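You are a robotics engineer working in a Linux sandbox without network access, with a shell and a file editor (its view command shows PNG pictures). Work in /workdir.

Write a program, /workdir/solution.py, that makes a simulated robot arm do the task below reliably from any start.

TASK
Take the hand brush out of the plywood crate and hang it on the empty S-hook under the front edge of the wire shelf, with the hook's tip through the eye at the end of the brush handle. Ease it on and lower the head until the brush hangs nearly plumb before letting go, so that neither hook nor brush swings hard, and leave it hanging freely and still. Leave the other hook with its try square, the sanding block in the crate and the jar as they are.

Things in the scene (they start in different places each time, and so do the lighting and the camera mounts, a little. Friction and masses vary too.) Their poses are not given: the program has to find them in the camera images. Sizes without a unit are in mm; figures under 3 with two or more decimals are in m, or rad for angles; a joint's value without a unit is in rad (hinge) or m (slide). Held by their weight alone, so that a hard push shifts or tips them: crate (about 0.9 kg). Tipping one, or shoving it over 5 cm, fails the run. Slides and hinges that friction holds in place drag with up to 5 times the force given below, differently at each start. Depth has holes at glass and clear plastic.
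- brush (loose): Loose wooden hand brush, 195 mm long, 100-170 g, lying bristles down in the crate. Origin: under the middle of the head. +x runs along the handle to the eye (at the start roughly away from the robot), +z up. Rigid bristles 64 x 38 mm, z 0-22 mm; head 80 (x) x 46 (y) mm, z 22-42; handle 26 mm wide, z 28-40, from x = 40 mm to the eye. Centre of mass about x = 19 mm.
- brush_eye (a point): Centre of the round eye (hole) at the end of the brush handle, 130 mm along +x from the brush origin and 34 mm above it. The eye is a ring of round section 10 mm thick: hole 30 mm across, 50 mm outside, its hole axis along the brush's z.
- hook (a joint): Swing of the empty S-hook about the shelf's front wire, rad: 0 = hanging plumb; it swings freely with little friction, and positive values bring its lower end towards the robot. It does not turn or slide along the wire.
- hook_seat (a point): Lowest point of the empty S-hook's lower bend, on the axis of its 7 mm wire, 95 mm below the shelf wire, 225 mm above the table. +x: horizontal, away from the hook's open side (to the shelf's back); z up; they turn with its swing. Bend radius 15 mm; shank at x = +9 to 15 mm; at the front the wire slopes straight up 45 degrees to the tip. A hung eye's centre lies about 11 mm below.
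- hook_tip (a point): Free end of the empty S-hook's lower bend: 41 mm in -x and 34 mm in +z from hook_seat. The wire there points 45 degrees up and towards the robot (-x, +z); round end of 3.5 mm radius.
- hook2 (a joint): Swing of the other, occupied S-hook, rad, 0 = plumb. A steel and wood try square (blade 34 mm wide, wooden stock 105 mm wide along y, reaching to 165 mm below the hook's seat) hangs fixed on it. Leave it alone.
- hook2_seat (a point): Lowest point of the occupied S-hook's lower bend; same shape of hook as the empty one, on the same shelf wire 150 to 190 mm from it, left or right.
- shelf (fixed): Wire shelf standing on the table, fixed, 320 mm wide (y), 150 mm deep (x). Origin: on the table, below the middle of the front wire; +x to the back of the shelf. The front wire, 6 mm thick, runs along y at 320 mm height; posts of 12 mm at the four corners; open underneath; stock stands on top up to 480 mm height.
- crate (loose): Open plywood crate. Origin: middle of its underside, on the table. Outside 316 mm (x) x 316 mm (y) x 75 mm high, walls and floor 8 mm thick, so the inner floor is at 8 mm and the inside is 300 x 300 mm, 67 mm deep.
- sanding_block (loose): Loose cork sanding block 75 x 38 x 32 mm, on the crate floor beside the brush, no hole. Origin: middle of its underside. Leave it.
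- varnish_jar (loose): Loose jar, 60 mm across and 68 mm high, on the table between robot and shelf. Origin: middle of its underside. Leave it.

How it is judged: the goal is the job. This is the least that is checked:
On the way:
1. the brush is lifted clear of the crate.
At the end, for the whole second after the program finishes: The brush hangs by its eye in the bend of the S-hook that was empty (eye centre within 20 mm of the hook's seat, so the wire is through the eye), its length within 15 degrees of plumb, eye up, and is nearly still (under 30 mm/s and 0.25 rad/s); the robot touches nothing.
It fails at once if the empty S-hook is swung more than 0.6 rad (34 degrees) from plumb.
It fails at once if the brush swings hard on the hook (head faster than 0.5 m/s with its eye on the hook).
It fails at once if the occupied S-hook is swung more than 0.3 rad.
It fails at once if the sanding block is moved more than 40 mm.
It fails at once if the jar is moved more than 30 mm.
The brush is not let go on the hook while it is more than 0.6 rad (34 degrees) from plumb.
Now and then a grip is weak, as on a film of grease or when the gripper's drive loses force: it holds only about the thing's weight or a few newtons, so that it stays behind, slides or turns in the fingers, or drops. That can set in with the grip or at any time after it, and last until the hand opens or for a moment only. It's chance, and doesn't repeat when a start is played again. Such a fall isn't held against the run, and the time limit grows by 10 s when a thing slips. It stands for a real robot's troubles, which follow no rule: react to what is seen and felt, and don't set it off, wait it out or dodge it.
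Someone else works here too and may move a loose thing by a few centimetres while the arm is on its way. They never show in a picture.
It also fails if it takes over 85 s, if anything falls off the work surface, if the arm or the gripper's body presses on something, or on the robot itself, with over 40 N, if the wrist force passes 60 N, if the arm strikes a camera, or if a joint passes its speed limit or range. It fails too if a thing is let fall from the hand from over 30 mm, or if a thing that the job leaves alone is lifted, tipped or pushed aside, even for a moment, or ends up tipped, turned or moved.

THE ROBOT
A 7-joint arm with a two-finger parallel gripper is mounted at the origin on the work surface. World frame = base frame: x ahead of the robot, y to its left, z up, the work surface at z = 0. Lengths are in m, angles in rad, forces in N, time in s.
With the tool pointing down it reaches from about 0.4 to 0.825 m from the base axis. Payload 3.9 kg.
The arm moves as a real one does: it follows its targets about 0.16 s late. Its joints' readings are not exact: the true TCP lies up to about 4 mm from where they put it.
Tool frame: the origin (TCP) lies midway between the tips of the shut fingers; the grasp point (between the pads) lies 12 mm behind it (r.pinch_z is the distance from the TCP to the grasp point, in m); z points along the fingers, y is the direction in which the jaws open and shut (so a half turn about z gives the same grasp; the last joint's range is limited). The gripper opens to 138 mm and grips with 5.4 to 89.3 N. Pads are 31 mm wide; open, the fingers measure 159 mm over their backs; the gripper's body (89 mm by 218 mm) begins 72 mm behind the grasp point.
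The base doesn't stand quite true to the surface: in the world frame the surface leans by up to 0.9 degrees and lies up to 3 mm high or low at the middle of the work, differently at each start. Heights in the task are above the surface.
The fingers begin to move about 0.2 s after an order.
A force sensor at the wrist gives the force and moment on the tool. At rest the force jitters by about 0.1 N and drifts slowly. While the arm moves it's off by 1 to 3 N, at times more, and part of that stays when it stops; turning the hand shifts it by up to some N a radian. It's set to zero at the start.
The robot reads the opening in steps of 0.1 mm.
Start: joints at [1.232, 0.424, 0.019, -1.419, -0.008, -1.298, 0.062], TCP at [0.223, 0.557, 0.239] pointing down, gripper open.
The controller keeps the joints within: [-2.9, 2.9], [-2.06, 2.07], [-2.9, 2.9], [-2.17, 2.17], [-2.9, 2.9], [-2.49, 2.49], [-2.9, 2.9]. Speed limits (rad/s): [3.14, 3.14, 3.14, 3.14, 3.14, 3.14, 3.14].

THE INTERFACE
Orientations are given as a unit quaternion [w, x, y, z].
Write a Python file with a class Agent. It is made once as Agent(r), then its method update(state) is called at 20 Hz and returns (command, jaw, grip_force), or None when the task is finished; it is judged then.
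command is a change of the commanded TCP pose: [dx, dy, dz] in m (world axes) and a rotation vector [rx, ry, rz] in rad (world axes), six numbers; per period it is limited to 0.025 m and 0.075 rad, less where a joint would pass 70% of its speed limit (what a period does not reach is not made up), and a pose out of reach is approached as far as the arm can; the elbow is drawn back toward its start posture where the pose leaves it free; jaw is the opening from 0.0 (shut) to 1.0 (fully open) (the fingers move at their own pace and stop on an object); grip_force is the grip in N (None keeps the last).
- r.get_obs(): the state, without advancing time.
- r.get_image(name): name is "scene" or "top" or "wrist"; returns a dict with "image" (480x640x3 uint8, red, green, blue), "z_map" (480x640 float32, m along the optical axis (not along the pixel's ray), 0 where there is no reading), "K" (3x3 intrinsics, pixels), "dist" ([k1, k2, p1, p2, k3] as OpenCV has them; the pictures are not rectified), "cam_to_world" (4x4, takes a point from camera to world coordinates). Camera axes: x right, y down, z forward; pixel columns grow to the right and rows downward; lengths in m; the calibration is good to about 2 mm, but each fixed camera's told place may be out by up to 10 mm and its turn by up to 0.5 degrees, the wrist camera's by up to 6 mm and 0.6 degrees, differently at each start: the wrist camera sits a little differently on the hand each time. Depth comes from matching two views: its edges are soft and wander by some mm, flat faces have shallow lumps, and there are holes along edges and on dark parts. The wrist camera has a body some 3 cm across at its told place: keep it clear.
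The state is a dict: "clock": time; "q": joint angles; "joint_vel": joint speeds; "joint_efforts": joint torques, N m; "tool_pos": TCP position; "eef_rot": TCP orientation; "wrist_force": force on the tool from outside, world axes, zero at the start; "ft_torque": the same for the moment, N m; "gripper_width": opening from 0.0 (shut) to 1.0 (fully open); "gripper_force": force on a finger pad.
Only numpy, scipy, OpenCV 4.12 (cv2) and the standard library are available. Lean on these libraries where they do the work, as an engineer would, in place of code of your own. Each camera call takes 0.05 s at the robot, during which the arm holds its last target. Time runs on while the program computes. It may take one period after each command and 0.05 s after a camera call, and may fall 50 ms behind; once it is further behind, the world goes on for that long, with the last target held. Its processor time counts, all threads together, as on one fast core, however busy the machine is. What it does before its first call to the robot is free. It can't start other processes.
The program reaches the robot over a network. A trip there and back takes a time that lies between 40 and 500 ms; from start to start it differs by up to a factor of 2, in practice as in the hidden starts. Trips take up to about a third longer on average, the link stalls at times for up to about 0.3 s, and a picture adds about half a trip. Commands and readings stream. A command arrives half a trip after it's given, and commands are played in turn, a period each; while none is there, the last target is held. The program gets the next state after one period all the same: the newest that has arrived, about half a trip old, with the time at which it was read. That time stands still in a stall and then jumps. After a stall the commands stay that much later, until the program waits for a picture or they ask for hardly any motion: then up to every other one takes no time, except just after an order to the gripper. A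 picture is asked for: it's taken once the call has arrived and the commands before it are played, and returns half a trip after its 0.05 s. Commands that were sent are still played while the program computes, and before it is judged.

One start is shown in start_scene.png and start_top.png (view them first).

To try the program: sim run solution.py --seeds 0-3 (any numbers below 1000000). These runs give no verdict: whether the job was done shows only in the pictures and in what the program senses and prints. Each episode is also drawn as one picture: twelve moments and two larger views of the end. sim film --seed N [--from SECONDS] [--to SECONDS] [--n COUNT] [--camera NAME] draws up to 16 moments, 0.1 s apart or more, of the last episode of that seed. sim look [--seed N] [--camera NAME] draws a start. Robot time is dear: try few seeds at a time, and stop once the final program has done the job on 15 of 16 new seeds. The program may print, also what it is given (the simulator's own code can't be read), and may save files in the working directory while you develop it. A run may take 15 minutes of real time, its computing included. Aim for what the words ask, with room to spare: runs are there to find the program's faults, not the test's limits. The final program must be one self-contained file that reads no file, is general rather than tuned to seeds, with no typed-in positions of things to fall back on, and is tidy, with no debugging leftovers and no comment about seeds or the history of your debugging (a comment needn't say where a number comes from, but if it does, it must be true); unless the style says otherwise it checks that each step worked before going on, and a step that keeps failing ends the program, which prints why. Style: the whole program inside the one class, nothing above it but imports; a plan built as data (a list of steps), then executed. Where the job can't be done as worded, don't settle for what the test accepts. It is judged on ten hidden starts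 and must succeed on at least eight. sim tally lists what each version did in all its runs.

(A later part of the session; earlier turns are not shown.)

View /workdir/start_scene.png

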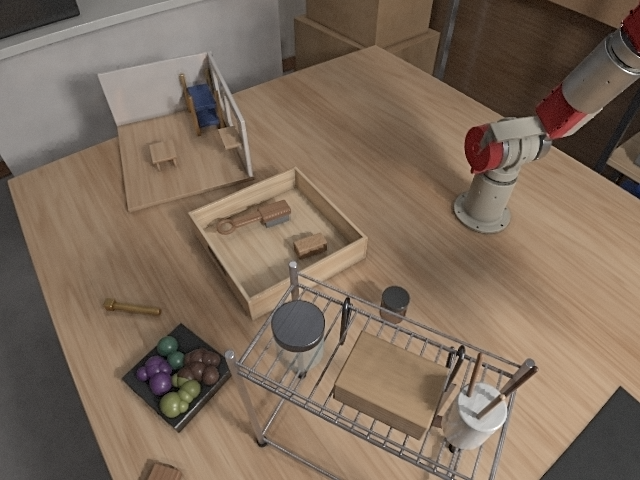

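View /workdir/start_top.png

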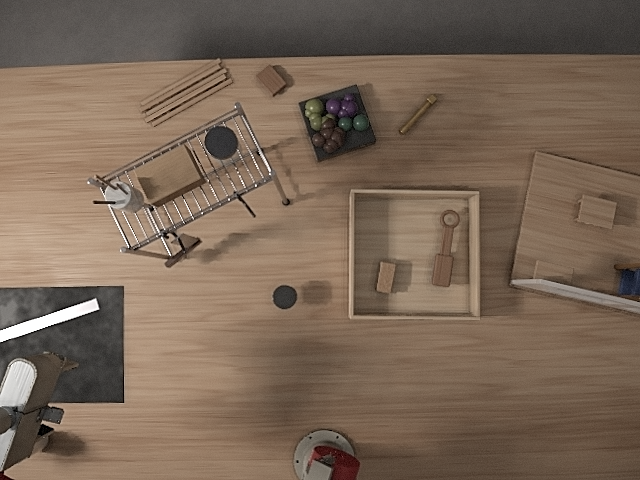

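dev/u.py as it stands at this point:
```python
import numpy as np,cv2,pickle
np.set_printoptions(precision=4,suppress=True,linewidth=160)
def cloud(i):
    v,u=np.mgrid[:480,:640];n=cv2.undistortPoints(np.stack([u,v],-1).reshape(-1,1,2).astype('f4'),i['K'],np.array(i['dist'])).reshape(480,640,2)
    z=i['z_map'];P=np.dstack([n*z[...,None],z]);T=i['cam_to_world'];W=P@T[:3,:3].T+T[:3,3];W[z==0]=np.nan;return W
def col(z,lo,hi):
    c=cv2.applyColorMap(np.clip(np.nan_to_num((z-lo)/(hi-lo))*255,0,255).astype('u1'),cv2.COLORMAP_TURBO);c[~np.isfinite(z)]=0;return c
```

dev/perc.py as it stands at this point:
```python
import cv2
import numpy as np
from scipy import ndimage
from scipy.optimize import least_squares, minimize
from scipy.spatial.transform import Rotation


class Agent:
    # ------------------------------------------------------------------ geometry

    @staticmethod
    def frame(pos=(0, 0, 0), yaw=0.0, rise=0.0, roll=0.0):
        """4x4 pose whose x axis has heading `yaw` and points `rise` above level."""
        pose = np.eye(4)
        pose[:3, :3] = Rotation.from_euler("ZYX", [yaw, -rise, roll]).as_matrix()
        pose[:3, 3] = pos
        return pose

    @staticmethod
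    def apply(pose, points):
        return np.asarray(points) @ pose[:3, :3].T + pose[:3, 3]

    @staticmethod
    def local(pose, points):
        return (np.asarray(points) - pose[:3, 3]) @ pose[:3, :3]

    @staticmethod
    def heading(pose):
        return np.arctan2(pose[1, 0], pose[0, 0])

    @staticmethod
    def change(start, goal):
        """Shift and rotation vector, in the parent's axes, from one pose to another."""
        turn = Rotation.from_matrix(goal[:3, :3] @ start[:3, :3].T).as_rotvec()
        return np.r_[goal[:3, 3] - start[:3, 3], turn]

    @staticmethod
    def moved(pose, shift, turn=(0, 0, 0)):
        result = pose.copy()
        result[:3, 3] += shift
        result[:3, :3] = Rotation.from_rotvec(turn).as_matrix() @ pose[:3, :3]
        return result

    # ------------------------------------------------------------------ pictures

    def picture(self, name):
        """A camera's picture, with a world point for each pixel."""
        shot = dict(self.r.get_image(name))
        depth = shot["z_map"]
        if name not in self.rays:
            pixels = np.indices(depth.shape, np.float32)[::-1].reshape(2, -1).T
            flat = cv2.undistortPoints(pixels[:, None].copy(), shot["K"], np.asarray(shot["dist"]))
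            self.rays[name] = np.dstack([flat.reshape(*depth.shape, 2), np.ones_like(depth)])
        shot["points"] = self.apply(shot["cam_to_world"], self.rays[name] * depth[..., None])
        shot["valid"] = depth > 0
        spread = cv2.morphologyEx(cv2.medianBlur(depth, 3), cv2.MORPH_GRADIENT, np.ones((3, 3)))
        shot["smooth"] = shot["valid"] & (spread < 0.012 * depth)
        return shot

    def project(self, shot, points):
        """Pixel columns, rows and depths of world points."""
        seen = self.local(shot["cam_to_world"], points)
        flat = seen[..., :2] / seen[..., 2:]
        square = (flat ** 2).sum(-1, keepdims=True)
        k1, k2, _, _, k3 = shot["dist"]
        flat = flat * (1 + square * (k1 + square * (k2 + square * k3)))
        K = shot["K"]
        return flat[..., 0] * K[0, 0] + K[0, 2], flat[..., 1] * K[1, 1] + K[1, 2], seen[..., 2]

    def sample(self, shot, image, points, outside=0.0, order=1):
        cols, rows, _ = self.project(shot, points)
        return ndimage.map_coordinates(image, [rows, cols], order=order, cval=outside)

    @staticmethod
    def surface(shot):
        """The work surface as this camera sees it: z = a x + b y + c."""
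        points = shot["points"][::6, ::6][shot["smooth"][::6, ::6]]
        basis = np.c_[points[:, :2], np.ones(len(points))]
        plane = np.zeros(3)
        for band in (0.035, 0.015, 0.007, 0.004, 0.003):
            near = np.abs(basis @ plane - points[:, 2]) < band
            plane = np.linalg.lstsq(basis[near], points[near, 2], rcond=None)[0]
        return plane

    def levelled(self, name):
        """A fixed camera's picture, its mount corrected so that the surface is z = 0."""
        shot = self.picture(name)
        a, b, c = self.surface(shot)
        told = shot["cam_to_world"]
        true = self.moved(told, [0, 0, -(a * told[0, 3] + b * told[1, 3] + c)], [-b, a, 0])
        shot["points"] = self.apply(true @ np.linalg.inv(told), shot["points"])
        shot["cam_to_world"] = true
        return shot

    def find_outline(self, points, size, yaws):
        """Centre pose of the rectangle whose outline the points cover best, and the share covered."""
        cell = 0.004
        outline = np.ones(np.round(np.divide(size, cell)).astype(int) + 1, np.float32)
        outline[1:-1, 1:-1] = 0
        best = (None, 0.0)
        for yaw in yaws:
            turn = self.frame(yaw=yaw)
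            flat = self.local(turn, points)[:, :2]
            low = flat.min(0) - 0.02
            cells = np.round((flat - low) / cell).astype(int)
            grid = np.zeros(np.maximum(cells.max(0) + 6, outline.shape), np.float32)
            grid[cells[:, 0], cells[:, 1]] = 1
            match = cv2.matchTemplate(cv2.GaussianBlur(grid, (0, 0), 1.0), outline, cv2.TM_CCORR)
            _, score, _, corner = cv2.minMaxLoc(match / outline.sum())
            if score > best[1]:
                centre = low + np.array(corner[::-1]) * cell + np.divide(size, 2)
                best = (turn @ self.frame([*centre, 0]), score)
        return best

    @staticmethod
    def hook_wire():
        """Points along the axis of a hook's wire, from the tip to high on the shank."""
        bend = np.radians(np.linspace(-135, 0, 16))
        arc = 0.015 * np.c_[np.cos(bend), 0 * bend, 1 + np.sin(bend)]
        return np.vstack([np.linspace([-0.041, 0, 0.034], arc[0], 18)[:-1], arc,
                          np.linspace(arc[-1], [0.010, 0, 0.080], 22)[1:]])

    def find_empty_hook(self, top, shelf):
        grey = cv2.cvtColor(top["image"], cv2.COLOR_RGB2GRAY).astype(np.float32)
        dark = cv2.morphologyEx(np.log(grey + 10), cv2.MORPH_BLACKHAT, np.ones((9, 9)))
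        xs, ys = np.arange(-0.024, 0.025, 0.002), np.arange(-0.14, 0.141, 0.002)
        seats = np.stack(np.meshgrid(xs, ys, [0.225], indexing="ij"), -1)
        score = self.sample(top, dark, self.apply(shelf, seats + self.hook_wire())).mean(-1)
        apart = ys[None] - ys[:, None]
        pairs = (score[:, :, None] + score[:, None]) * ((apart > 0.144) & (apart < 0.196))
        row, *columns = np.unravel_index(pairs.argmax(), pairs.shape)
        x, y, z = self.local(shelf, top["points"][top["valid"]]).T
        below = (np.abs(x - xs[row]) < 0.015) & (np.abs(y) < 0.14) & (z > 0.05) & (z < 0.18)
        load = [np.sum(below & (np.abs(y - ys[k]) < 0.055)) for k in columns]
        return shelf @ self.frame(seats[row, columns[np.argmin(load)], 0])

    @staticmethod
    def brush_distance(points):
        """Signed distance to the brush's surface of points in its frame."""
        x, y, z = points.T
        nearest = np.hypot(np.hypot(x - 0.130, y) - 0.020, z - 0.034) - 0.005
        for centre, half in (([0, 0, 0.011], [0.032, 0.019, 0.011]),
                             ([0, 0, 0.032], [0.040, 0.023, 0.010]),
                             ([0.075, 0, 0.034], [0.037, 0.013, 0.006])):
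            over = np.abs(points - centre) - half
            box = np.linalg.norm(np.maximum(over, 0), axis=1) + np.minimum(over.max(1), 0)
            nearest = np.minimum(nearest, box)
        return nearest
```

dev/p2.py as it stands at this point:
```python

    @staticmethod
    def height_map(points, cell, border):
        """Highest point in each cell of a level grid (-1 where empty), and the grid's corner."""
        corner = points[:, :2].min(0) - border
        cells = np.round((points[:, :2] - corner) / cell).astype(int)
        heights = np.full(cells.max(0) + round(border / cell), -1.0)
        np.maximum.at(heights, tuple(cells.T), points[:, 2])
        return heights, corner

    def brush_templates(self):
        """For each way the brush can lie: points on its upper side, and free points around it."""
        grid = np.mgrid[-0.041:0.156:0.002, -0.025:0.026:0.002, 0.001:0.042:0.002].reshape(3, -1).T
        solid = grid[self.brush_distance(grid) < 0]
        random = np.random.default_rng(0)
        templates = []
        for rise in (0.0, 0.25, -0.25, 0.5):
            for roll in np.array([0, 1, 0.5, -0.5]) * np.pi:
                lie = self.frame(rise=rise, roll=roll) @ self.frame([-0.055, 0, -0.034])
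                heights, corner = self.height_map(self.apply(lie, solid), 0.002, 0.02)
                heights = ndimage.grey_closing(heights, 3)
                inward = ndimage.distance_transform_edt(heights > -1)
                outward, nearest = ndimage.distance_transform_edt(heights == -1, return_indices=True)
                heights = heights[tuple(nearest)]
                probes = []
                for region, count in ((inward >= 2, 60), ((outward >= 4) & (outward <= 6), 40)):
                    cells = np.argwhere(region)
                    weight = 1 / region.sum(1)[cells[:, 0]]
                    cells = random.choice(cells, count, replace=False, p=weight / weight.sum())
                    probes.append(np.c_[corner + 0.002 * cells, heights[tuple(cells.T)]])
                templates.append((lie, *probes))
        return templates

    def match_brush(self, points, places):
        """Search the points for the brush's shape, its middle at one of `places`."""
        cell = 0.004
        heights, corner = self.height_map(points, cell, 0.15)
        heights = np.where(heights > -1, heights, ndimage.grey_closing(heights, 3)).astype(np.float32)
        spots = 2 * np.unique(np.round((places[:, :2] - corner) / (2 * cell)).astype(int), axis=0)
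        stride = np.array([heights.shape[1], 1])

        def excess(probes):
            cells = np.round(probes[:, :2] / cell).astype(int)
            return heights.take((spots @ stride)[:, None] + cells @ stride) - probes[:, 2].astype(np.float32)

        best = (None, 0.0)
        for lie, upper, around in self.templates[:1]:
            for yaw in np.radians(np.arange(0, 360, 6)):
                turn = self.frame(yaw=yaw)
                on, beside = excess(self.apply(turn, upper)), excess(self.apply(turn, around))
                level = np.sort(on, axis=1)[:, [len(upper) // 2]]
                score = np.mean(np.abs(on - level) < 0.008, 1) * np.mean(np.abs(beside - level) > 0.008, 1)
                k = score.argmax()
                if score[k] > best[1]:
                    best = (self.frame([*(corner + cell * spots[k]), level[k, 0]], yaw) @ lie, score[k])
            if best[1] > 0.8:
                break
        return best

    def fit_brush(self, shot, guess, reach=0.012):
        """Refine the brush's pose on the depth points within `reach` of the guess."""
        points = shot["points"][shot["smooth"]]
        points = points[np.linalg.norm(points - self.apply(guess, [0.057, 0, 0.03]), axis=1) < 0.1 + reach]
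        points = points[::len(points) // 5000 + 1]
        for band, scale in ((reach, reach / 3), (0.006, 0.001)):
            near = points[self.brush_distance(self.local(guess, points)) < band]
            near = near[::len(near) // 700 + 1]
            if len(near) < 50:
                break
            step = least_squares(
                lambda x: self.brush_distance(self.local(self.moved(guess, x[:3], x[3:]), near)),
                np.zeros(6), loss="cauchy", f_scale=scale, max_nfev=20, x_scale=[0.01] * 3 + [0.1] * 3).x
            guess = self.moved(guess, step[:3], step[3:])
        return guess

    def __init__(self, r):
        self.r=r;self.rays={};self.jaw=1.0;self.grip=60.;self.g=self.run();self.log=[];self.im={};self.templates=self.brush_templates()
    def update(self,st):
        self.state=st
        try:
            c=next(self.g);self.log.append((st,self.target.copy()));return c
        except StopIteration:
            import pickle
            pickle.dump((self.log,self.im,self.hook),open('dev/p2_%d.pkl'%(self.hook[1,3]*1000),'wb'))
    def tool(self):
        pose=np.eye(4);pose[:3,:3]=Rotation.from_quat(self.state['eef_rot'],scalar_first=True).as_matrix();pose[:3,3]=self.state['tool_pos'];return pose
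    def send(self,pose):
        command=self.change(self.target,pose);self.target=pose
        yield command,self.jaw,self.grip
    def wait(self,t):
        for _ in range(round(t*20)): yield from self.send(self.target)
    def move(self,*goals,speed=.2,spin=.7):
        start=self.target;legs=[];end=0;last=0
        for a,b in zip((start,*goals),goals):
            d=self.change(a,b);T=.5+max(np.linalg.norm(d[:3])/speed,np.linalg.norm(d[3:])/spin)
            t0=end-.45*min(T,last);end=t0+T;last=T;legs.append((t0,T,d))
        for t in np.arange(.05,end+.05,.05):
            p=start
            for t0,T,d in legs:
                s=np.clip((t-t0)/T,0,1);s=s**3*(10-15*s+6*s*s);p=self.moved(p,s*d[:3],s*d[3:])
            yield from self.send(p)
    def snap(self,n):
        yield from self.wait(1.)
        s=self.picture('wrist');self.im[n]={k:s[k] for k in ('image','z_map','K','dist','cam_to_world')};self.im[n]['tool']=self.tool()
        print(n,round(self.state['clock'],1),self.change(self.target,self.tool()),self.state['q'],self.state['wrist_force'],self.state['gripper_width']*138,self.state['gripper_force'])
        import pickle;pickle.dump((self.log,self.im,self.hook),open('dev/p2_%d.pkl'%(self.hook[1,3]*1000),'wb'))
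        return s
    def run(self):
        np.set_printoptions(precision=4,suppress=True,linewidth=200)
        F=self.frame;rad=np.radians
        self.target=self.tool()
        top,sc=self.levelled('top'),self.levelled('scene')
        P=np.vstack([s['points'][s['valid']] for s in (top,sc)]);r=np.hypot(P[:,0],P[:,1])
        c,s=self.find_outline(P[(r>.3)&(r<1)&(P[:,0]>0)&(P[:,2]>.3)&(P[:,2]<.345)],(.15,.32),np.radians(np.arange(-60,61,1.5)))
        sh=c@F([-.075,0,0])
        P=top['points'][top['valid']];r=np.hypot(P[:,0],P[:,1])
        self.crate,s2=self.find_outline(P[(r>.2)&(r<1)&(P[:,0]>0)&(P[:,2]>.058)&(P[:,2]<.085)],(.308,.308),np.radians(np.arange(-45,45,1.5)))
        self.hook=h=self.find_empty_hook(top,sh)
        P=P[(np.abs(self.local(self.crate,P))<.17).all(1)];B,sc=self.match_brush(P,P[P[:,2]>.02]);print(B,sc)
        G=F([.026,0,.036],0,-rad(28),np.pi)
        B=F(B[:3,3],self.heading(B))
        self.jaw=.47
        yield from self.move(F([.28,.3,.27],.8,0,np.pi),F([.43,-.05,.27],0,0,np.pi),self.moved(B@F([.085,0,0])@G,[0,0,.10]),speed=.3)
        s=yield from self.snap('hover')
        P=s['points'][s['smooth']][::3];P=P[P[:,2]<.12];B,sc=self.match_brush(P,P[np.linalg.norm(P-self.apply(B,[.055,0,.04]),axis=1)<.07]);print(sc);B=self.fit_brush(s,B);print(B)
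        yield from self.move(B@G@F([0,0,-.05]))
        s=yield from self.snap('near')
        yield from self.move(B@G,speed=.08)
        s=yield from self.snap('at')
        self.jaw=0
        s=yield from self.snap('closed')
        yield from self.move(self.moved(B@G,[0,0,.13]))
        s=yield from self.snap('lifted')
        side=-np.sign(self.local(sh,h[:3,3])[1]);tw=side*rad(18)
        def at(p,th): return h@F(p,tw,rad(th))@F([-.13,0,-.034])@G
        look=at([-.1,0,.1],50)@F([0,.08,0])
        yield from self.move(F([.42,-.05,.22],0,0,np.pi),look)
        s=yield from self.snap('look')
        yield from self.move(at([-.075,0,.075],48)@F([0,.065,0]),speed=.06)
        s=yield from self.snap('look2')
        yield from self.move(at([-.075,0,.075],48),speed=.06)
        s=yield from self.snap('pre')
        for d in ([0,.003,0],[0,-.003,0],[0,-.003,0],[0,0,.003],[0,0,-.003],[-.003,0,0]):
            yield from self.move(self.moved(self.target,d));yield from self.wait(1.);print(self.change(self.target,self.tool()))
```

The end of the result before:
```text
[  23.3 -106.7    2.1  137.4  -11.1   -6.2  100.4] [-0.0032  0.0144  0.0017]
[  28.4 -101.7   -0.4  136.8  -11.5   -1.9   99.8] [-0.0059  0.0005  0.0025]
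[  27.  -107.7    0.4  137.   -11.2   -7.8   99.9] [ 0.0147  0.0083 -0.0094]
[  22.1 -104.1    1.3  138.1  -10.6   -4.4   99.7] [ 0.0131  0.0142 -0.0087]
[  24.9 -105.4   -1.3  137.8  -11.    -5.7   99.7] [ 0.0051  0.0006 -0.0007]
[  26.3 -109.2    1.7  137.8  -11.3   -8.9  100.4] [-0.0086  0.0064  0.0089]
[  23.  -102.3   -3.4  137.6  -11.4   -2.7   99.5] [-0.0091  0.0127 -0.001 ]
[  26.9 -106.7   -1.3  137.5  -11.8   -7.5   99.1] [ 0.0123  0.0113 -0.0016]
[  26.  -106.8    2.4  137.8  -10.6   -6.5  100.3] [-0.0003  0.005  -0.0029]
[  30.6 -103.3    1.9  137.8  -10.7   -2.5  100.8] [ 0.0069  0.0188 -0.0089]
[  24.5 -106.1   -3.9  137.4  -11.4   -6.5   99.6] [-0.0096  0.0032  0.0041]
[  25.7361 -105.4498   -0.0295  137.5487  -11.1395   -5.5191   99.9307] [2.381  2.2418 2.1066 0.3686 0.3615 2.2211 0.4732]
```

```bash
cd /workdir; cat > dev/head.py <<'E'
import cv2
import numpy as np
from scipy import ndimage
from scipy.optimize import least_squares, minimize
from scipy.spatial.transform import Rotation


class Agent:
    """Takes the brush out of the crate and hangs it by its eye on the empty S-hook.

    The brush is gripped across its head, near its centre of mass, with the hand leaning
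    over the handle. The eye goes on along the hook's sloping tip, the head is lowered
    about the top of the eye, and the fingers open once the hook is felt to carry it.
    Poses are 4x4 matrices; units are m, rad, N and s.
    """

    class Fault(Exception):
        """A step did not work."""

    PERIOD = 0.05
    TIME_LIMIT = 85.0

    # Robot.
    FULL_OPENING = 0.138
    WRIST_TO_TCP = 0.343
    SHOULDER = np.array([0.0, 0.0, 0.234])
    LEAST_SPAN = 0.405                  # shoulder to wrist, with the elbow just short of its limit
    BODY_EDGE = np.array([0.026, 0.0, -0.1045])     # gripper's edge in the wrist camera's view

    # Brush and hook, in their own frames.
    EYE = np.array([0.130, 0.0, 0.034])
    CROWN = np.array([0.150, 0.0, 0.034])           # the part of the eye that rests on the hook
    MIDDLE = np.array([0.055, 0.0, 0.034])
    HOOK_TIP = np.array([-0.041, 0.0, 0.034])
    HOOK_PIVOT = np.array([0.0, 0.0, 0.095])
    TIP_AXIS = np.array([-1.0, 0.0, 1.0]) / np.sqrt(2)
    SEAT_HEIGHT = 0.225
    CROWN_AT_REST = 0.0085              # above the seat

    # Choices.
    OPENING = 0.064
    GRIP = 60.0
    LIGHT_GRIP = 5.4
    LEAN = np.radians(28)               # of the hand over the handle
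    THREADING_RISE = np.radians(50)     # of the brush's length above level
    HANGING_RISE = np.radians(87)       # the bristles' weight keeps it a little off plumb

    def __init__(self, r):
        self.r = r
        self.rays = {}
        self.solid, self.templates = self.brush_model()
        self.opening, self.grip = self.FULL_OPENING, self.GRIP
        self.hold = None
        plan = [
            ("survey", self.survey, "survey"),
            ("measure the hook", self.measure_hook, "measure the hook"),
            ("sight the brush", self.sight_brush, "sight the brush"),
            ("grasp", self.grasp, "sight the brush"),
            ("lift", self.lift, None),
            ("carry", self.carry, None),
            ("thread the eye", self.thread, None),
            ("lower the head", self.lower_head, None),
            ("seat the eye", self.seat, None),
            ("let go", self.let_go, None),
            ("watch it hang", self.watch, None),
        ]
        self.orders = self.execute(plan)

    def update(self, state):
        self.state = state
        return next(self.orders, None)

    def execute(self, plan):
        names = [name for name, _, _ in plan]
        faults = dict.fromkeys(names, 0)
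        self.target = self.tool()
        index = 0
        while index < len(plan):
            name, action, fallback = plan[index]
            try:
                yield from action()
                index += 1
            except self.Fault as fault:
                faults[name] += 1
                print(f"{self.state['clock']:.1f} s: '{name}' failed: {fault}")
                if faults[name] == 3 or fallback is None:
                    return
                index = names.index(fallback)
        print("Done: the brush hangs still on the hook.")

    def require(self, condition, reason):
        if not condition:
            raise self.Fault(reason)

    # ------------------------------------------------------------------ steps

    def survey(self):
        """Find the crate, the brush and the empty hook roughly, with the fixed cameras."""
        self.calibrate_wrist_camera()
        top, scene = self.levelled("top"), self.levelled("scene")
        deck = np.vstack([self.layer(shot, 0.30, 0.345) for shot in (top, scene)])
        middle, cover = self.find_outline(deck, (0.15, 0.32), np.radians(np.arange(-60, 61, 1.5)))
        self.require(cover > 0.25, "no shelf in sight")
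        self.shelf = middle @ self.frame([-0.075, 0, 0])
        self.hook = self.find_empty_hook(top, self.shelf)
        self.outward = -np.sign(self.local(self.shelf, self.hook[:3, 3])[1])
        self.find_crate(top)
        points = self.without_walls(self.layer(top, -0.02, 0.12))
        inside = points[(np.abs(self.local(self.crate, points)) < 0.15).all(1)]
        self.brush, score = self.match_brush(inside, inside[inside[:, 2] > 0.02], self.templates[:1])
        self.require(score > 0.5, "no brush in the crate")
        self.opening = self.OPENING
        yield from self.wait(self.PERIOD)

    def measure_hook(self):
        """Measure the hook from close by, with the arm posed much as it will be for hanging."""
        view = (self.hook @ self.frame([0, 0, 0.03], self.outward * 0.38, np.radians(38), np.pi)
                @ self.frame([-0.037, 0.017, -0.10]))
        yield from self.move(self.moved(view, self.hook[:3, :3] @ [-0.12, 0.05, 0.06]), view, speed=0.3)
        yield from self.settle()
        self.hook, self.swing = self.fit_hook(self.wrist_picture())

    def sight_brush(self):
        """Look down on the brush with the wrist camera."""
        self.opening = self.OPENING
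        hover = self.moved(self.grasp_pose(), 0.075 * self.brush[:3, 0] + [0, 0, 0.10])
        yield from self.move(*self.route(hover), speed=0.3)
        yield from self.settle()
        shot = self.wrist_picture()
        points = self.without_walls(self.layer(shot, -0.03, 0.12)[::3])
        near = np.linalg.norm(points - self.apply(self.brush, self.MIDDLE), axis=1) < 0.08
        guess, score = self.match_brush(points, points[near], self.templates[:1])
        self.require(score > 0.5, "the brush is not where it was")
        self.brush = self.fit_brush(shot, guess)
        self.require(self.is_seen(shot, self.brush), "the brush is not where it was")

    def grasp(self):
        """Put the fingers round the head, looking once more on the way, and shut them."""
        yield from self.move(self.moved(self.grasp_pose(), [0, 0, 0.05]))
        yield from self.settle()
        shot = self.wrist_picture()
        brush = self.fit_brush(shot, self.brush)
        self.require(self.is_seen(shot, brush), "the brush has been moved")
        self.brush = brush
        grasp = self.grasp_pose()
        yield from self.move(self.moved(grasp, [0, 0, 0.04]), grasp, speed=0.07)
        yield from self.settle()
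        self.opening, self.grip = 0.0, self.GRIP
        yield from self.wait(0.5)
        yield from self.settle()
        self.require(0.035 < self.width() < 0.05, "the fingers did not shut on the head")
        self.hold = np.linalg.inv(self.tool()) @ self.brush

    def lift(self):
        yield from self.move(self.moved(self.target, [0, 0, 0.11]), speed=0.12)
        yield from self.settle()
        self.measure_hold()

    def carry(self):
        """Bring the eye in front of the hook's tip."""
        ready = self.threading_pose(0.03)
        yield from self.move(*self.route(self.moved(ready, self.hook[:3, :3] @ [-0.05, 0, 0.02])), ready)
        yield from self.settle()
        self.measure_hold()

    def thread(self):
        yield from self.move(self.threading_pose(0.018), speed=0.04)
        yield from self.move(self.threading_pose(-0.025), speed=0.035)
        yield from self.settle()
        self.measure_hold()

    def lower_head(self):
        yield from self.move(self.hanging_pose(0.006), speed=0.04, spin=0.25, pivot=self.apply(self.hold, self.CROWN))
        yield from self.settle()
        self.measure_hold()

    def seat(self):
        """Sink until the hook is felt to take the brush's weight."""
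        yield from self.move(self.hanging_pose(0.005), speed=0.02, spin=0.2, pivot=self.apply(self.hold, self.CROWN))
        yield from self.settle()
        free = self.state["wrist_force"][2]
        for _ in range(70):
            yield from self.send(self.moved(self.target, [0, 0, -0.0002]))
            if self.state["wrist_force"][2] - free > 1.5:
                break
        else:
            raise self.Fault("the hook does not carry the brush")
        yield from self.move(self.tool())
        yield from self.wait(0.5)

    def let_go(self):
        self.brush, self.hold = self.tool() @ self.hold, None
        self.grip = self.LIGHT_GRIP
        yield from self.wait(0.5)
        for self.opening in self.width() + (self.OPENING - self.width()) * np.linspace(0, 1, 40) ** 2:
            yield from self.wait(self.PERIOD)
        yield from self.wait(0.3)
        # The elbow is folded, so the fingers swing back about the wrist as it rises.
        ahead = self.target[:3, 2] * [1, 1, 0]
        away = self.moved(self.target, -0.05 * ahead / np.linalg.norm(ahead), -0.26 * self.target[:3, 1])
        yield from self.move(away, speed=0.05)
        yield from self.settle()

    def watch(self):
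        seen = []
        for _ in range(14):
            shot = self.wrist_picture()
            self.brush = self.fit_brush(shot, self.brush)
            seen.append(self.brush)
            L=np.linalg.inv(self.hook)@self.brush
            print(round(self.state['clock'],1), self.is_seen(shot, self.brush), self.apply(L,self.EYE)*1e3, np.degrees(L[:2,0]), np.degrees(np.arcsin(-L[0,1])))
            yield from self.wait(self.PERIOD)

    # ------------------------------------------------------------------ poses of the hand

    def grasp_pose(self):
        flat = self.frame(self.apply(self.brush, [0.021, 0, 0.023]), self.heading(self.brush))
        return flat @ self.frame(rise=-self.LEAN, roll=np.pi)

    def placing(self, point, place):
        """Tool pose that puts a point of the held brush at the pose `place`."""
        return place @ self.frame(-point) @ np.linalg.inv(self.hold)

    def twist(self):
        """Least turn of the hanging brush about the vertical that leaves room for the elbow."""
        for twist in self.outward * np.radians(np.arange(0, 36)):
            hanging = self.frame([0, 0, self.CROWN_AT_REST], twist, self.HANGING_RISE)
            wrist = self.apply(self.placing(self.CROWN, self.hook @ hanging), [0, 0, -self.WRIST_TO_TCP])
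            if np.linalg.norm(wrist - self.SHOULDER) > self.LEAST_SPAN:
                break
        return twist

    def threading_pose(self, gap):
        """The eye on the line of the hook's tip, `gap` short of it."""
        eye = self.frame(self.HOOK_TIP + gap * self.TIP_AXIS, self.twist(), self.THREADING_RISE)
        return self.placing(self.EYE, self.swung(self.hook, self.swing) @ eye)

    def hanging_pose(self, gap):
        """The brush as it will hang, raised by `gap`."""
        crown = self.frame([0, 0, self.CROWN_AT_REST + gap], self.twist(), self.HANGING_RISE)
        return self.placing(self.CROWN, self.hook @ crown)

    def swung(self, hook, swing):
        return hook @ self.frame(self.HOOK_PIVOT, rise=-swing) @ self.frame(-self.HOOK_PIVOT)

    def route(self, goal):
        """Waypoints to `goal` that keep the hand and the brush well in front of the shelf."""
        change = self.change(self.target, goal)
        halfway = self.moved(self.target, change[:3] / 2, change[3:] / 2)
        x, y, _ = self.local(self.shelf, self.apply(halfway, [0.12, 0, -0.06]))
        if abs(y) < 0.33 and x > -0.11:
            return self.moved(halfway, -(x + 0.11) * self.shelf[:3, 0]), goal
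        return (goal,)

    # ------------------------------------------------------------------ motion

    def tool(self):
        pose = self.frame(self.state["tool_pos"])
        pose[:3, :3] = Rotation.from_quat(self.state["eef_rot"], scalar_first=True).as_matrix()
        return pose

    def width(self):
        return self.state["gripper_width"] * self.FULL_OPENING

    def send(self, pose):
        command, self.target = self.change(self.target, pose), pose
        yield command, self.opening / self.FULL_OPENING, self.grip

    def wait(self, seconds):
        for _ in range(round(seconds / self.PERIOD)):
            yield from self.send(self.target)

    def move(self, *goals, speed=0.2, spin=0.7, pivot=(0, 0, 0), force=15.0):
        """Pass smoothly by the goals to the last one, turning about the tool point `pivot`."""
        offset = self.frame(pivot)
        poses = [pose @ offset for pose in (self.target, *goals)]
        legs, end, previous = [], 0.0, 0.0
        for start, goal in zip(poses, poses[1:]):
            change = self.change(start, goal)
            duration = 0.5 + max(np.linalg.norm(change[:3]) / speed, np.linalg.norm(change[3:]) / spin)
            begin = end - 0.5 * min(duration, previous)
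            legs.append((begin, duration, change))
            end, previous = begin + duration, duration
        at_start = np.linalg.norm(self.state["wrist_force"])
        for time in np.arange(self.PERIOD, end + self.PERIOD, self.PERIOD):
            pose = poses[0]
            for begin, duration, change in legs:
                part = np.clip((time - begin) / duration, 0, 1)
                part = part ** 3 * (10 - 15 * part + 6 * part ** 2)
                pose = self.moved(pose, part * change[:3], part * change[3:])
            yield from self.send(pose @ np.linalg.inv(offset))
            self.require(np.linalg.norm(self.state["wrist_force"]) < at_start + force, "the hand met something")
            self.require(self.hold is None or self.width() > 0.015, "the brush slipped out of the hand")

    def settle(self):
        """Wait until the arm has played all commands and is at rest; carry on from where it is."""
        yield from self.wait(0.5)
        trail = []
        for _ in range(40):
            if not trail or self.state["clock"] > trail[-1][0]:
                trail.append((self.state["clock"], self.tool()))
            if len(trail) > 3 and all(self.apart(pose, self.tool()) < 0.0004 for _, pose in trail[-4:]):
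                break
            yield from self.wait(self.PERIOD)
        self.target = self.tool()

    def apart(self, one, other):
        """Distance between two poses, a turn counting as it would 0.1 m from its axis."""
        return np.linalg.norm(self.change(one, other) * [1, 1, 1, 0.1, 0.1, 0.1])

E
cat > dev/tail.py <<'E'

    def calibrate_wrist_camera(self):
        """Find how far the wrist camera sits from its told place, from its view of the open gripper."""
        shot = self.picture("wrist")
        x, y, z = self.local(self.tool(), shot["points"][shot["smooth"]]).T
        face = np.median(x[z < -0.095])
        edge = np.percentile(z[(z < -0.09) & (np.abs(x - face) < 0.001) & (np.abs(y) < 0.05)], 98)
        pads = y[(np.abs(z + 0.03) < 0.015) & (np.abs(x - face + self.BODY_EDGE[0]) < 0.007) & (np.abs(y) < 0.09)]
        between = (np.median(pads[pads < 0]) + np.median(pads[pads > 0])) / 2
        self.mount_error = self.BODY_EDGE - [face, between, edge]

    def wrist_picture(self):
        """A calibrated wrist picture, the gripper's own pixels left out."""
        shot = self.picture("wrist")
        tool = self.tool()
        shift = tool[:3, :3] @ self.mount_error
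        shot["points"] += shift
        shot["cam_to_world"] = self.moved(shot["cam_to_world"], shift)
        x, y, z = np.moveaxis(self.local(tool, shot["points"]), -1, 0)
        fingers = (np.abs(x) < 0.02) & (z < 0.004) & (np.abs(np.abs(y) - self.width() / 2 - 0.006) < 0.009)
        clear = ~fingers & ~((x < 0.033) & (z < -0.075))
        shot["valid"] &= clear
        shot["smooth"] &= clear
        return shot

    @staticmethod
    def layer(shot, low, high):
        """A picture's points between two heights, within the arm's work space."""
        points = shot["points"][shot["valid"]]
        points = points[(points[:, 2] > low) & (points[:, 2] < high) & (points[:, 0] > 0)]
        return points[np.abs(np.hypot(points[:, 0], points[:, 1]) - 0.58) < 0.42]

    def find_crate(self, top):
        rim = self.layer(top, 0.058, 0.085)
        self.crate, cover = self.find_outline(rim, (0.308, 0.308), np.radians(np.arange(-45, 45, 1.5)))
        self.require(cover > 0.25, "no crate in sight")

    def without_walls(self, points):
        across = np.abs(self.local(self.crate, points)[:, :2]).max(1)
        return points[(np.abs(across - 0.154) > 0.010) | (points[:, 2] > 0.085)]

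    def fit_hook(self, shot):
        """Fit the dark wire's outline: the pose of the hook when plumb, and its present swing."""
        a, b, c = self.surface(shot)
        x, y, _ = self.hook[:3, 3]
        foot = self.moved(self.frame([x, y, a * x + b * y + c], self.heading(self.shelf)), 0, [b, -a, 0])
        rough = foot @ self.frame([0, 0, self.SEAT_HEIGHT])
        grey = cv2.cvtColor(shot["image"], cv2.COLOR_RGB2GRAY).astype(np.float32)
        shade = cv2.GaussianBlur(np.log(grey + 30), (0, 0), 1.2)
        dark = cv2.morphologyEx(shade, cv2.MORPH_BLACKHAT, np.ones((31, 31)))
        wire = self.hook_wire()
        steps = np.arange(-0.036, 0.037, 0.002)
        shifts = np.stack(np.meshgrid(steps, steps, [0]), -1).reshape(-1, 1, 3)

        sight = wire - self.local(rough, shot["cam_to_world"][:3, 3])
        side = np.cross(np.gradient(wire, axis=0), sight)
        side /= np.linalg.norm(side, axis=1, keepdims=True)
        beyond = np.cross(side[0], sight[0]) / np.linalg.norm(sight[0])
        cap = [np.cos(angle) * beyond + np.sin(angle) * side[0] for angle in np.linspace(-1.2, 1.2, 15)]
        roots = np.vstack([wire, wire, [wire[0]] * len(cap)])
        normals = np.vstack([side, -side, cap])

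        def contrast(shift, swing):
            pose = self.swung(rough, swing)
            outer, inner = (self.sample(shot, shade, self.apply(pose, roots + radius * normals) + shift)
                            for radius in (0.0046, 0.0024))
            return np.tanh(2 * (outer - inner)).mean(-1)

        darkness = self.sample(shot, dark, self.apply(rough, wire) + shifts).mean(-1)
        fits = []
        for swing in (-0.08, 0.0):
            start = shifts[np.argmax(darkness * contrast(shifts, swing)), 0]
            first = np.array([start[0], start[1], swing])
            fits.append(minimize(lambda p: -contrast(np.array([p[0], p[1], 0]), p[2]), first, method="Nelder-Mead",
                        options={"initial_simplex": np.vstack([first, first + np.diag([0.001, 0.001, 0.02])]),
                                 "xatol": 3e-4, "fatol": 3e-4}))
        best = min(fits, key=lambda fit: fit.fun)
        print([(f.x,f.fun) for f in fits],a,b,c)
        self.require(-best.fun > 0.35, "the hook's wire is not clearly seen")
        return self.moved(rough, [best.x[0], best.x[1], 0]), best.x[2]

    def is_seen(self, shot, brush):
        """Whether the depth picture bears out the brush being at this pose."""
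        cols, rows, depth = self.project(shot, self.apply(brush, self.solid))
        height, width = shot["valid"].shape
        framed = (cols > 0) & (cols < width - 1) & (rows > 0) & (rows < height - 1) & (depth > 0)
        pixels = np.round(rows[framed]).astype(int), np.round(cols[framed]).astype(int)
        valid = shot["valid"][pixels]
        found = valid & (np.abs(self.brush_distance(self.local(brush, shot["points"][pixels]))) < 0.003)
        print('   seen',found.sum(),valid.sum(),len(self.solid))
        return found.sum() > max(0.3 * len(self.solid), 0.8 * valid.sum())

    def measure_hold(self):
        """Measure how the brush sits in the hand; returns how far it has slipped."""
        shot = self.wrist_picture()
        expected = self.tool() @ self.hold
        brush = self.fit_brush(shot, expected)
        self.require(self.is_seen(shot, brush), "the brush is not seen in the hand")
        self.hold = np.linalg.inv(self.tool()) @ brush
        return self.apart(expected, brush)

E
python3 - <<'E'
p=open('dev/perc.py').read();p=p[p.index('    # ------------------------------------------------------------------ geometry'):]
s=open('dev/p2.py').read();s=s[s.index('    @staticmethod\n    def height_map'):s.index('    def __init__')]
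s=s.replace('def brush_templates','def brush_model').replace("        return templates\n","""        core = solid[self.brush_distance(solid) < -0.0025]
        _, slices, sizes = np.unique(core[:, 0], return_inverse=True, return_counts=True)
        return random.choice(core, 300, p=1 / sizes[slices] / len(sizes)), templates
""").replace('points, places):','points, places, templates):').replace('self.templates[:1]','templates')
open('solution.py','w').write(open('dev/head.py').read()+p+open('dev/tail.py').read()+s.rstrip()+'\n')
E
cat > dev/wrap.py <<'E'

import pickle as _pk
np.set_printoptions(precision=3,suppress=True,linewidth=200)
_Base=Agent
class Agent(_Base):
    def __init__(s,r):
        s._n=0;s._log=[];s._step='';s._tag=None
        super().__init__(r)
    def execute(s,plan):
        def wrap(name,f):
            def g():
                s._step=name
                try: yield from f()
                finally:
                    st=s.state;h=''
                    if s.hold is not None:
                        G=np.linalg.inv(s.hold);h='tcp_b %s lean %.1f tw %.0f'%((G[:3,3]*1e3).round(1),np.degrees(np.arcsin(-G[0,2])),np.degrees(s.twist()))
                    print('[%5.1f] %-16s q %s F %s w %.1f g %.0f'%(st['clock'],name,st['q'].round(2),st['wrist_force'].round(1),s.width()*1e3,st['gripper_force']),h)
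                    _pk.dump((s._log,{k:getattr(s,k,None) for k in('hook','swing','shelf','crate','mount_error','outward')}),open(f'dev/r/{s._tag}_log.pkl','wb'))
            return g
        return super().execute([(p[0],wrap(p[0],p[1]),*p[2:]) for p in plan])
    def update(s,st):
        if s._tag is None:
            s._tag='%05d'%(abs(hash(tuple(st['q'])))%100000);print('tag',s._tag)
        c=super().update(st);s._log.append((s._step,st,s.target.copy(),s.opening));return c
    def picture(s,name):
        o=super().picture(name)
        d={k:o[k] for k in ('image','z_map','K','dist','cam_to_world')};d.update(state=s.state,step=s._step,name=name,hold=s.hold,brush=getattr(s,'brush',None),hook=getattr(s,'hook',None))
        _pk.dump(d,open(f'dev/r/{s._tag}_{s._n:02d}.pkl','wb'));s._n+=1
        return o
E
mkdir -p dev/r; cat > dev/run.sh <<'E'
cd /workdir; cat solution.py dev/wrap.py $2 > trial.py; sim run trial.py --seeds $1
E
sh dev/run.sh 0
```

```text
seed 0: ran (49.59 s, 0.39 s of it while the program computed)
  peaks (forces smoothed over 0.04 s; joint_speed as a share of its limit): {'wrist_N': 5.83, 'joint_speed': 0.61}
  printed:
    tag 46638
    [  1.5] survey           q [ 1.24  0.42  0.03 -1.42 -0.   -1.29  0.06] F [-0.1 -0.2  0.1] w 138.0 g 0 
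    [(array([-0.014,  0.014,  0.122]), np.float64(-0.47452688217163086)), (array([-0.014,  0.014,  0.122]), np.float64(-0.4745297431945801))] -0.010623882553984023 0.010832933516510079 0.006643353372245296
    [  5.9] measure the hook q [ 0.35  0.15 -0.57 -1.76  0.73 -0.91 -1.19] F [0.3 0.2 0. ] w 64.0 g 0 
       seen 292 300 300
    [ 10.1] sight the brush  q [-0.18  0.81 -0.15 -1.15  0.06 -1.67 -0.11] F [ 0.4 -0.4 -0.3] w 64.0 g 0 
       seen 247 249 300
    [ 15.9] grasp            q [-0.25  0.76  0.   -1.53 -0.03 -1.34 -0.04] F [ 0.3 -0.1  2.1] w 45.9 g 60 tcp_b [20.3 -0.5 21.9] lean 27.6 tw 27
       seen 268 269 300
    [ 18.0] lift             q [-0.26  0.63  0.02 -1.45 -0.03 -1.55 -0.04] F [ 0.2  0.1 -1.7] w 45.9 g 60 tcp_b [20.1  1.7 22. ] lean 27.7 tw 26
       seen 270 272 300
    [ 21.6] carry            q [-0.05  0.15  0.08 -1.89  0.26 -0.94 -0.8 ] F [ 0.2  0.6 -1.5] w 45.9 g 60 tcp_b [20.2  1.2 22.3] lean 27.7 tw 27
       seen 267 269 300
    [ 25.3] thread the eye   q [ 0.02  0.26  0.02 -1.87  0.29 -0.85 -0.84] F [-0.   0.1 -1.6] w 45.9 g 60 tcp_b [20.5  1.7 22.1] lean 27.8 tw 27
       seen 269 269 300
    [ 30.6] lower the head   q [-0.23  0.53 -0.01 -2.13  1.85 -0.83 -2.58] F [ 0.1 -0.3 -1.2] w 45.9 g 60 tcp_b [20.5  1.6 21.9] lean 27.7 tw 27
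    [ 36.2] seat the eye     q [-0.14  0.57 -0.12 -2.12  1.87 -0.9  -2.58] F [-0.   0.4  6.4] w 45.9 g 60 tcp_b [20.5  1.6 21.9] lean 27.7 tw 27
    [ 41.1] let go           q [-0.04  0.43 -0.19 -2.06  1.44 -0.68 -2.1 ] F [-0.3  0.3  0.5] w 64.0 g 0 
       seen 247 248 300
    41.1 True [  3.254   0.475 -11.932] [1.903 1.623] 22.35193649078996
       seen 245 247 300
    41.6 True [  3.464  -0.202 -11.761] [1.923 1.606] 21.97142259186953
       seen 244 246 300
    42.1 True [  3.332   0.351 -11.968] [1.82  2.052] 21.962336396683398
       seen 244 246 300
    42.6 True [  3.221   0.388 -12.224] [1.801 1.935] 22.066388942543593
       seen 244 246 300
    43.1 True [  3.095   0.633 -12.25 ] [1.783 2.073] 21.984496935834304
       seen 246 248 300
    43.6 True [  3.301   0.364 -11.99 ] [1.846 1.872] 22.281170692767777
       seen 243 246 300
    44.2 True [  3.539  -0.058 -12.123] [2.045 1.64 ] 21.81548550508181
       seen 245 247 300
    44.7 True [  3.557  -0.261 -12.03 ] [1.943 1.765] 21.78197247549064
       seen 247 248 300
    45.1 True [  3.282   0.14  -12.145] [1.893 1.614] 22.350153289240705
       seen 247 248 300
    45.6 True [  3.34    0.128 -12.008] [1.92  1.587] 22.01906426461245
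       seen 247 247 300
    46.1 True [  3.791  -0.891 -12.164] [2.358 0.719] 21.32927738059221
       seen 246 247 300
    46.6 True [  3.426   0.08  -11.885] [1.883 1.781] 22.110106328210353
       seen 245 246 300
    47.1 True [  3.246   0.122 -12.058] [1.782 1.864] 22.1293322464979
       seen 245 248 300
    47.6 True [  3.237   0.391 -12.165] [1.797 1.999] 22.249793627377098
    [ 48.0] watch it hang    q [-0.04  0.43 -0.19 -2.06  1.44 -0.68 -2.1 ] F [-0.2  0.   0.4] w 64.0 g 0 
    Done: the brush hangs still on the hook.
seed 0 drawn, picture: /workdir/pics/film_16_0.png
1 run
```

View /workdir/pics/film_16_0.png

```bash
cd /workdir; cat > dev/off.py <<'E'
import sys,glob,time;sys.path[:0]=['/workdir/dev','/workdir']
from u import *
from solution import Agent
class Rb:
    def get_image(s,n): return {k:s.d[k] for k in ('image','z_map','K','dist','cam_to_world')}
A=Agent(Rb())
def load(tag):
    log,v=pickle.load(open(f'/workdir/dev/r/{tag}_log.pkl','rb'));A.__dict__.update(v);A.rays={}
    return log,[pickle.load(open(f,'rb')) for f in sorted(glob.glob(f'/workdir/dev/r/{tag}_[0-9]*.pkl'))]
def shot(d):
    A.r.d=d;A.state=d['state'];return A.wrist_picture() if d['name']=='wrist' else A.levelled(d['name'])
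E
cat > dev/hk.py <<'E'
from off import *
T=[]
for tag in sys.argv[1:]:
    log,D=load(tag);d=[d for d in D if d['step']=='measure the hook'][0];A.hook=d['hook'];s=shot(d);h,sw=A.fit_hook(s)
    I=cv2.resize(s['image'][...,::-1],None,fx=2,fy=2);W=A.apply(A.swung(h,sw),A.hook_wire());u,v,z=A.project(s,W)
    for a,b in zip(u,v): cv2.circle(I,(int(2*a+1),int(2*b+1)),1,(0,255,0),-1)
    zm=s['z_map'][v.round().astype(int),u.round().astype(int)];print(tag,round(sw,3),np.where(zm>0,(zm-z)*1e3,99).round().astype(int)[::2])
    zz=s['z_map'].copy();zz[zz==0]=np.nan
    T.append(np.vstack([I[130:700,440:840],cv2.resize(col(zz,.2,.4),None,fx=2,fy=2)[130:700,440:840]]))
cv2.imwrite('/workdir/m.png',np.hstack(T))
E
python3 dev/hk.py 46638; python3 -c "
import sys;sys.path.insert(0,'dev')
from off import *
log,D=load('46638')
for n,s,t,o in log[::3]:
    if n in('seat the eye','let go'): print(n[:4],round(s['clock'],2),((s['tool_pos']-t[:3,3])*1e3).round(1),round(s['tool_pos'][2]*1e3,1),s['wrist_force'].round(1),round(s['gripper_width']*138,1),round(s['gripper_force']))
"
```

View /workdir/m.png

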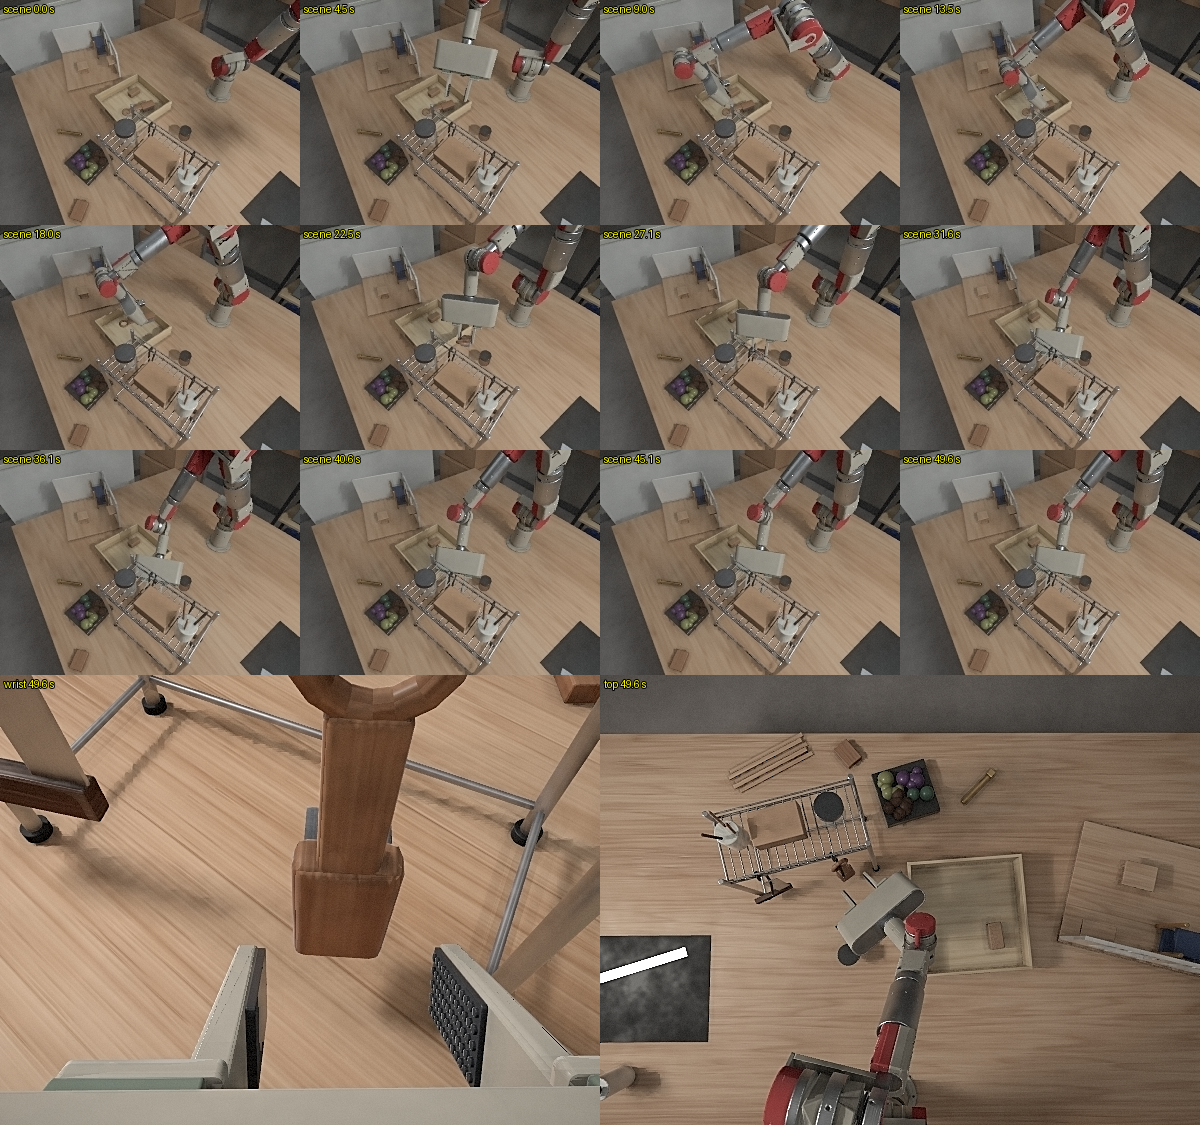

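```text
[(array([-0.0137,  0.0142,  0.1221]), np.float64(-0.47452688217163086)), (array([-0.0137,  0.0142,  0.1223]), np.float64(-0.4745297431945801))] -0.010623882553984023 0.010832933516510079 0.006643353372245296
46638 0.122 [284 280 277 272 260  99 -17 -27 -29 -33 -30 -26 -16  -3   4   7  10  16  22  20  16  15  14  15  12  10   7]
seat 31.27 [0.2 0.  0.2] 110.6 [ 0.3 -0.2 -0.9] 45.9 60
seat 31.43 [ 0.  -0.   0.5] 110.6 [ 0.3 -0.3 -1. ] 45.9 60
seat 31.58 [-0.2 -0.1  0.9] 110.6 [ 0.2 -0.1 -1. ] 45.9 60
seat 31.73 [-0.2 -0.1  0.9] 110.6 [ 0.2 -0.3 -0.9] 45.9 60
seat 31.88 [-0.  -0.   0.6] 110.2 [ 0.3 -0.1 -1. ] 45.9 60
seat 32.03 [ 0.1 -0.   0.2] 109.9 [ 0.3 -0.1 -0.7] 45.9 60
seat 32.18 [0.2 0.  0.1] 109.8 [ 0.4 -0.4 -0.7] 45.9 60
seat 32.33 [0.2 0.4 0.2] 109.8 [ 0.  -0.2 -0.9] 45.9 60
seat 32.48 [0.1 1.8 0.4] 110.1 [-0.2  0.  -0.8] 45.9 60
seat 32.62 [-0.1  4.   0.7] 110.4 [-0.1 -0.9 -0.8] 45.9 60
seat 32.78 [0.  2.3 0.4] 110.0 [-0.3 -0.7 -0.4] 45.9 60
seat 32.93 [0.1 1.  0.3] 109.9 [-0.6 -0.3 -0.6] 45.9 60
seat 33.08 [0.2 0.4 0.2] 109.9 [-0.2 -0.1 -0.6] 45.9 60
seat 33.23 [ 0.  -0.1  0.4] 109.8 [-0.1 -0.1 -0.4] 45.9 60
seat 33.39 [-0.  -0.1  1. ] 109.8 [-0.2  0.4 -0.6] 45.9 60
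seat 33.53 [ 0.  -0.2  1.6] 109.8 [-0.2 -0.1 -0.6] 45.9 60
seat 33.68 [ 0.  -0.2  1.8] 109.4 [ 0.  -0.  -0.8] 45.9 60
seat 33.83 [-0.  -0.3  1.8] 108.8 [ 0.3 -0.  -0.6] 45.9 60
seat 33.97 [ 0.  -0.2  1.9] 108.3 [-0.5 -0.3 -0.8] 45.9 60
seat 34.12 [ 0.  -0.2  1.8] 107.7 [-0.1 -0.2 -0.7] 45.9 60
seat 34.28 [ 0.  -0.3  1.8] 107.0 [-0.1 -0.  -0.5] 45.9 60
seat 34.44 [ 0.  -0.3  1.8] 106.4 [ 0.2 -0.5 -0.9] 45.9 60
seat 34.59 [ 0.  -0.3  1.8] 105.8 [-0.1 -0.3 -0.7] 45.9 60
seat 34.73 [ 0.1 -0.3  1.8] 105.3 [ 0.1 -0.2 -0.5] 45.9 60
seat 34.88 [ 0.1 -0.2  1.9] 104.7 [-0.1  0.1 -0.4] 45.9 60
seat 35.02 [ 0.3 -0.1  2.4] 104.6 [ 0.4 -0.   0.3] 45.9 60
seat 35.18 [0.5 0.1 2.4] 104.5 [0.  0.1 1.9] 45.9 60
seat 35.33 [0.6 0.3 1.2] 104.4 [-0.1 -0.1  3.9] 45.9 60
seat 35.48 [ 0.7  0.4 -0.1] 104.3 [ 0.2 -0.2  5.9] 45.9 60
seat 35.63 [ 0.6  0.4 -0.3] 104.3 [ 0.3 -0.5  6.1] 45.9 60
seat 35.78 [ 0.6  0.4 -0.3] 104.3 [-0.4 -0.3  5.9] 45.9 60
seat 35.93 [ 0.8  0.5 -0.2] 104.3 [-0.6  0.3  5.2] 45.9 60
seat 36.08 [ 0.6  0.5 -0.3] 104.3 [-0.2  0.3  6.4] 45.9 60
let  36.23 [ 0.6  0.5 -0.3] 104.3 [-0.1  0.5  6.3] 45.9 60
let  36.39 [ 0.5  0.5 -0.3] 104.3 [0.2 0.3 6.5] 45.9 60
let  36.53 [ 0.4  0.  -0.7] 103.9 [0.6 0.3 4.5] 46.1 5
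let  36.68 [ 0.2  0.1 -0.7] 103.8 [0.  0.3 5.3] 46.1 5
let  36.83 [ 0.2  0.  -0.7] 103.8 [-0.   0.4  5.8] 46.1 5
let  36.97 [ 0.1  0.  -0.8] 103.8 [0.1 0.2 5.9] 46.1 5
let  37.13 [ 0.1 -0.  -0.8] 103.8 [0.2 0.2 5.8] 46.1 5
let  37.28 [ 0.1 -0.  -0.8] 103.8 [0.2 0.4 6. ] 46.1 5
let  37.43 [-0.8 -1.3 -2.5] 102.1 [ 0.2 -0.7  0.4] 46.4 0
let  37.58 [-0.6 -1.  -2.3] 102.3 [ 0.6 -0.2  1.1] 46.7 0
let  37.73 [-0.7 -0.8 -2.2] 102.4 [ 0.2 -0.3  1. ] 47.3 0
let  37.88 [-0.7 -0.7 -1.7] 102.9 [-0.7 -0.2  0.5] 48.2 0
let  38.02 [-0.6 -0.6 -1.3] 103.3 [-0.2  0.   0.4] 49.2 0
let  38.19 [-0.6 -0.1 -0.7] 103.9 [ 0.2 -0.6  0.4] 50.5 0
let  38.32 [-0.6  0.1 -0.5] 104.0 [ 0.3 -0.2  0.4] 51.8 0
let  38.48 [-0.4 -0.4 -0.4] 104.2 [ 0.2 -0.2  0.2] 53.6 0
let  38.62 [-0.3 -0.5 -0.4] 104.2 [ 0.  -0.2  0.4] 55.3 0
let  38.78 [-0.3 -0.4 -0.2] 104.4 [ 0.4 -0.3  0.3] 57.7 0
let  38.93 [-0.3 -0.2 -0.2] 104.4 [0.2 0.  0.1] 60.0 0
let  39.08 [0.7 0.1 0.3] 104.8 [0.2 0.1 0.5] 62.4 0
let  39.23 [2.4 1.8 0.2] 104.8 [-0.6  0.4  0.2] 64.0 0
let  39.38 [6.5 5.2 0.3] 104.8 [0.  0.  0.3] 64.0 0
let  39.53 [12.3 10.3  1. ] 105.6 [0.1 0.1 0.2] 64.0 0
let  39.68 [16.6 15.   0.6] 105.2 [0.2 0.4 0.8] 64.0 0
let  39.83 [19.6 17.6  0.4] 105.0 [0.3 0.1 0.1] 64.0 0
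let  39.98 [19.7 18.1  0.6] 105.2 [ 0.   0.4 -0. ] 64.0 0
let  40.12 [17.3 16.3  0.7] 105.3 [-0.2  0.2  0.2] 64.0 0
let  40.29 [11.6 11.6  0.9] 105.4 [-0.3  0.6  0.2] 64.0 0
let  40.43 [6.6 7.1 1. ] 105.6 [-0.2  0.1  0.6] 64.0 0
let  40.58 [2.6 3.5 1.1] 105.7 [0.3 0.1 0.1] 64.0 0
let  40.73 [0.6 1.2 0.7] 105.3 [-0.3 -0.4  0.7] 64.0 0
let  40.88 [0.  0.2 0.2] 104.8 [-0.6  0.3  0.7] 64.0 0
let  41.03 [-0.  -0.1  0. ] 104.6 [-0.5  0.3  0.5] 64.0 0
```

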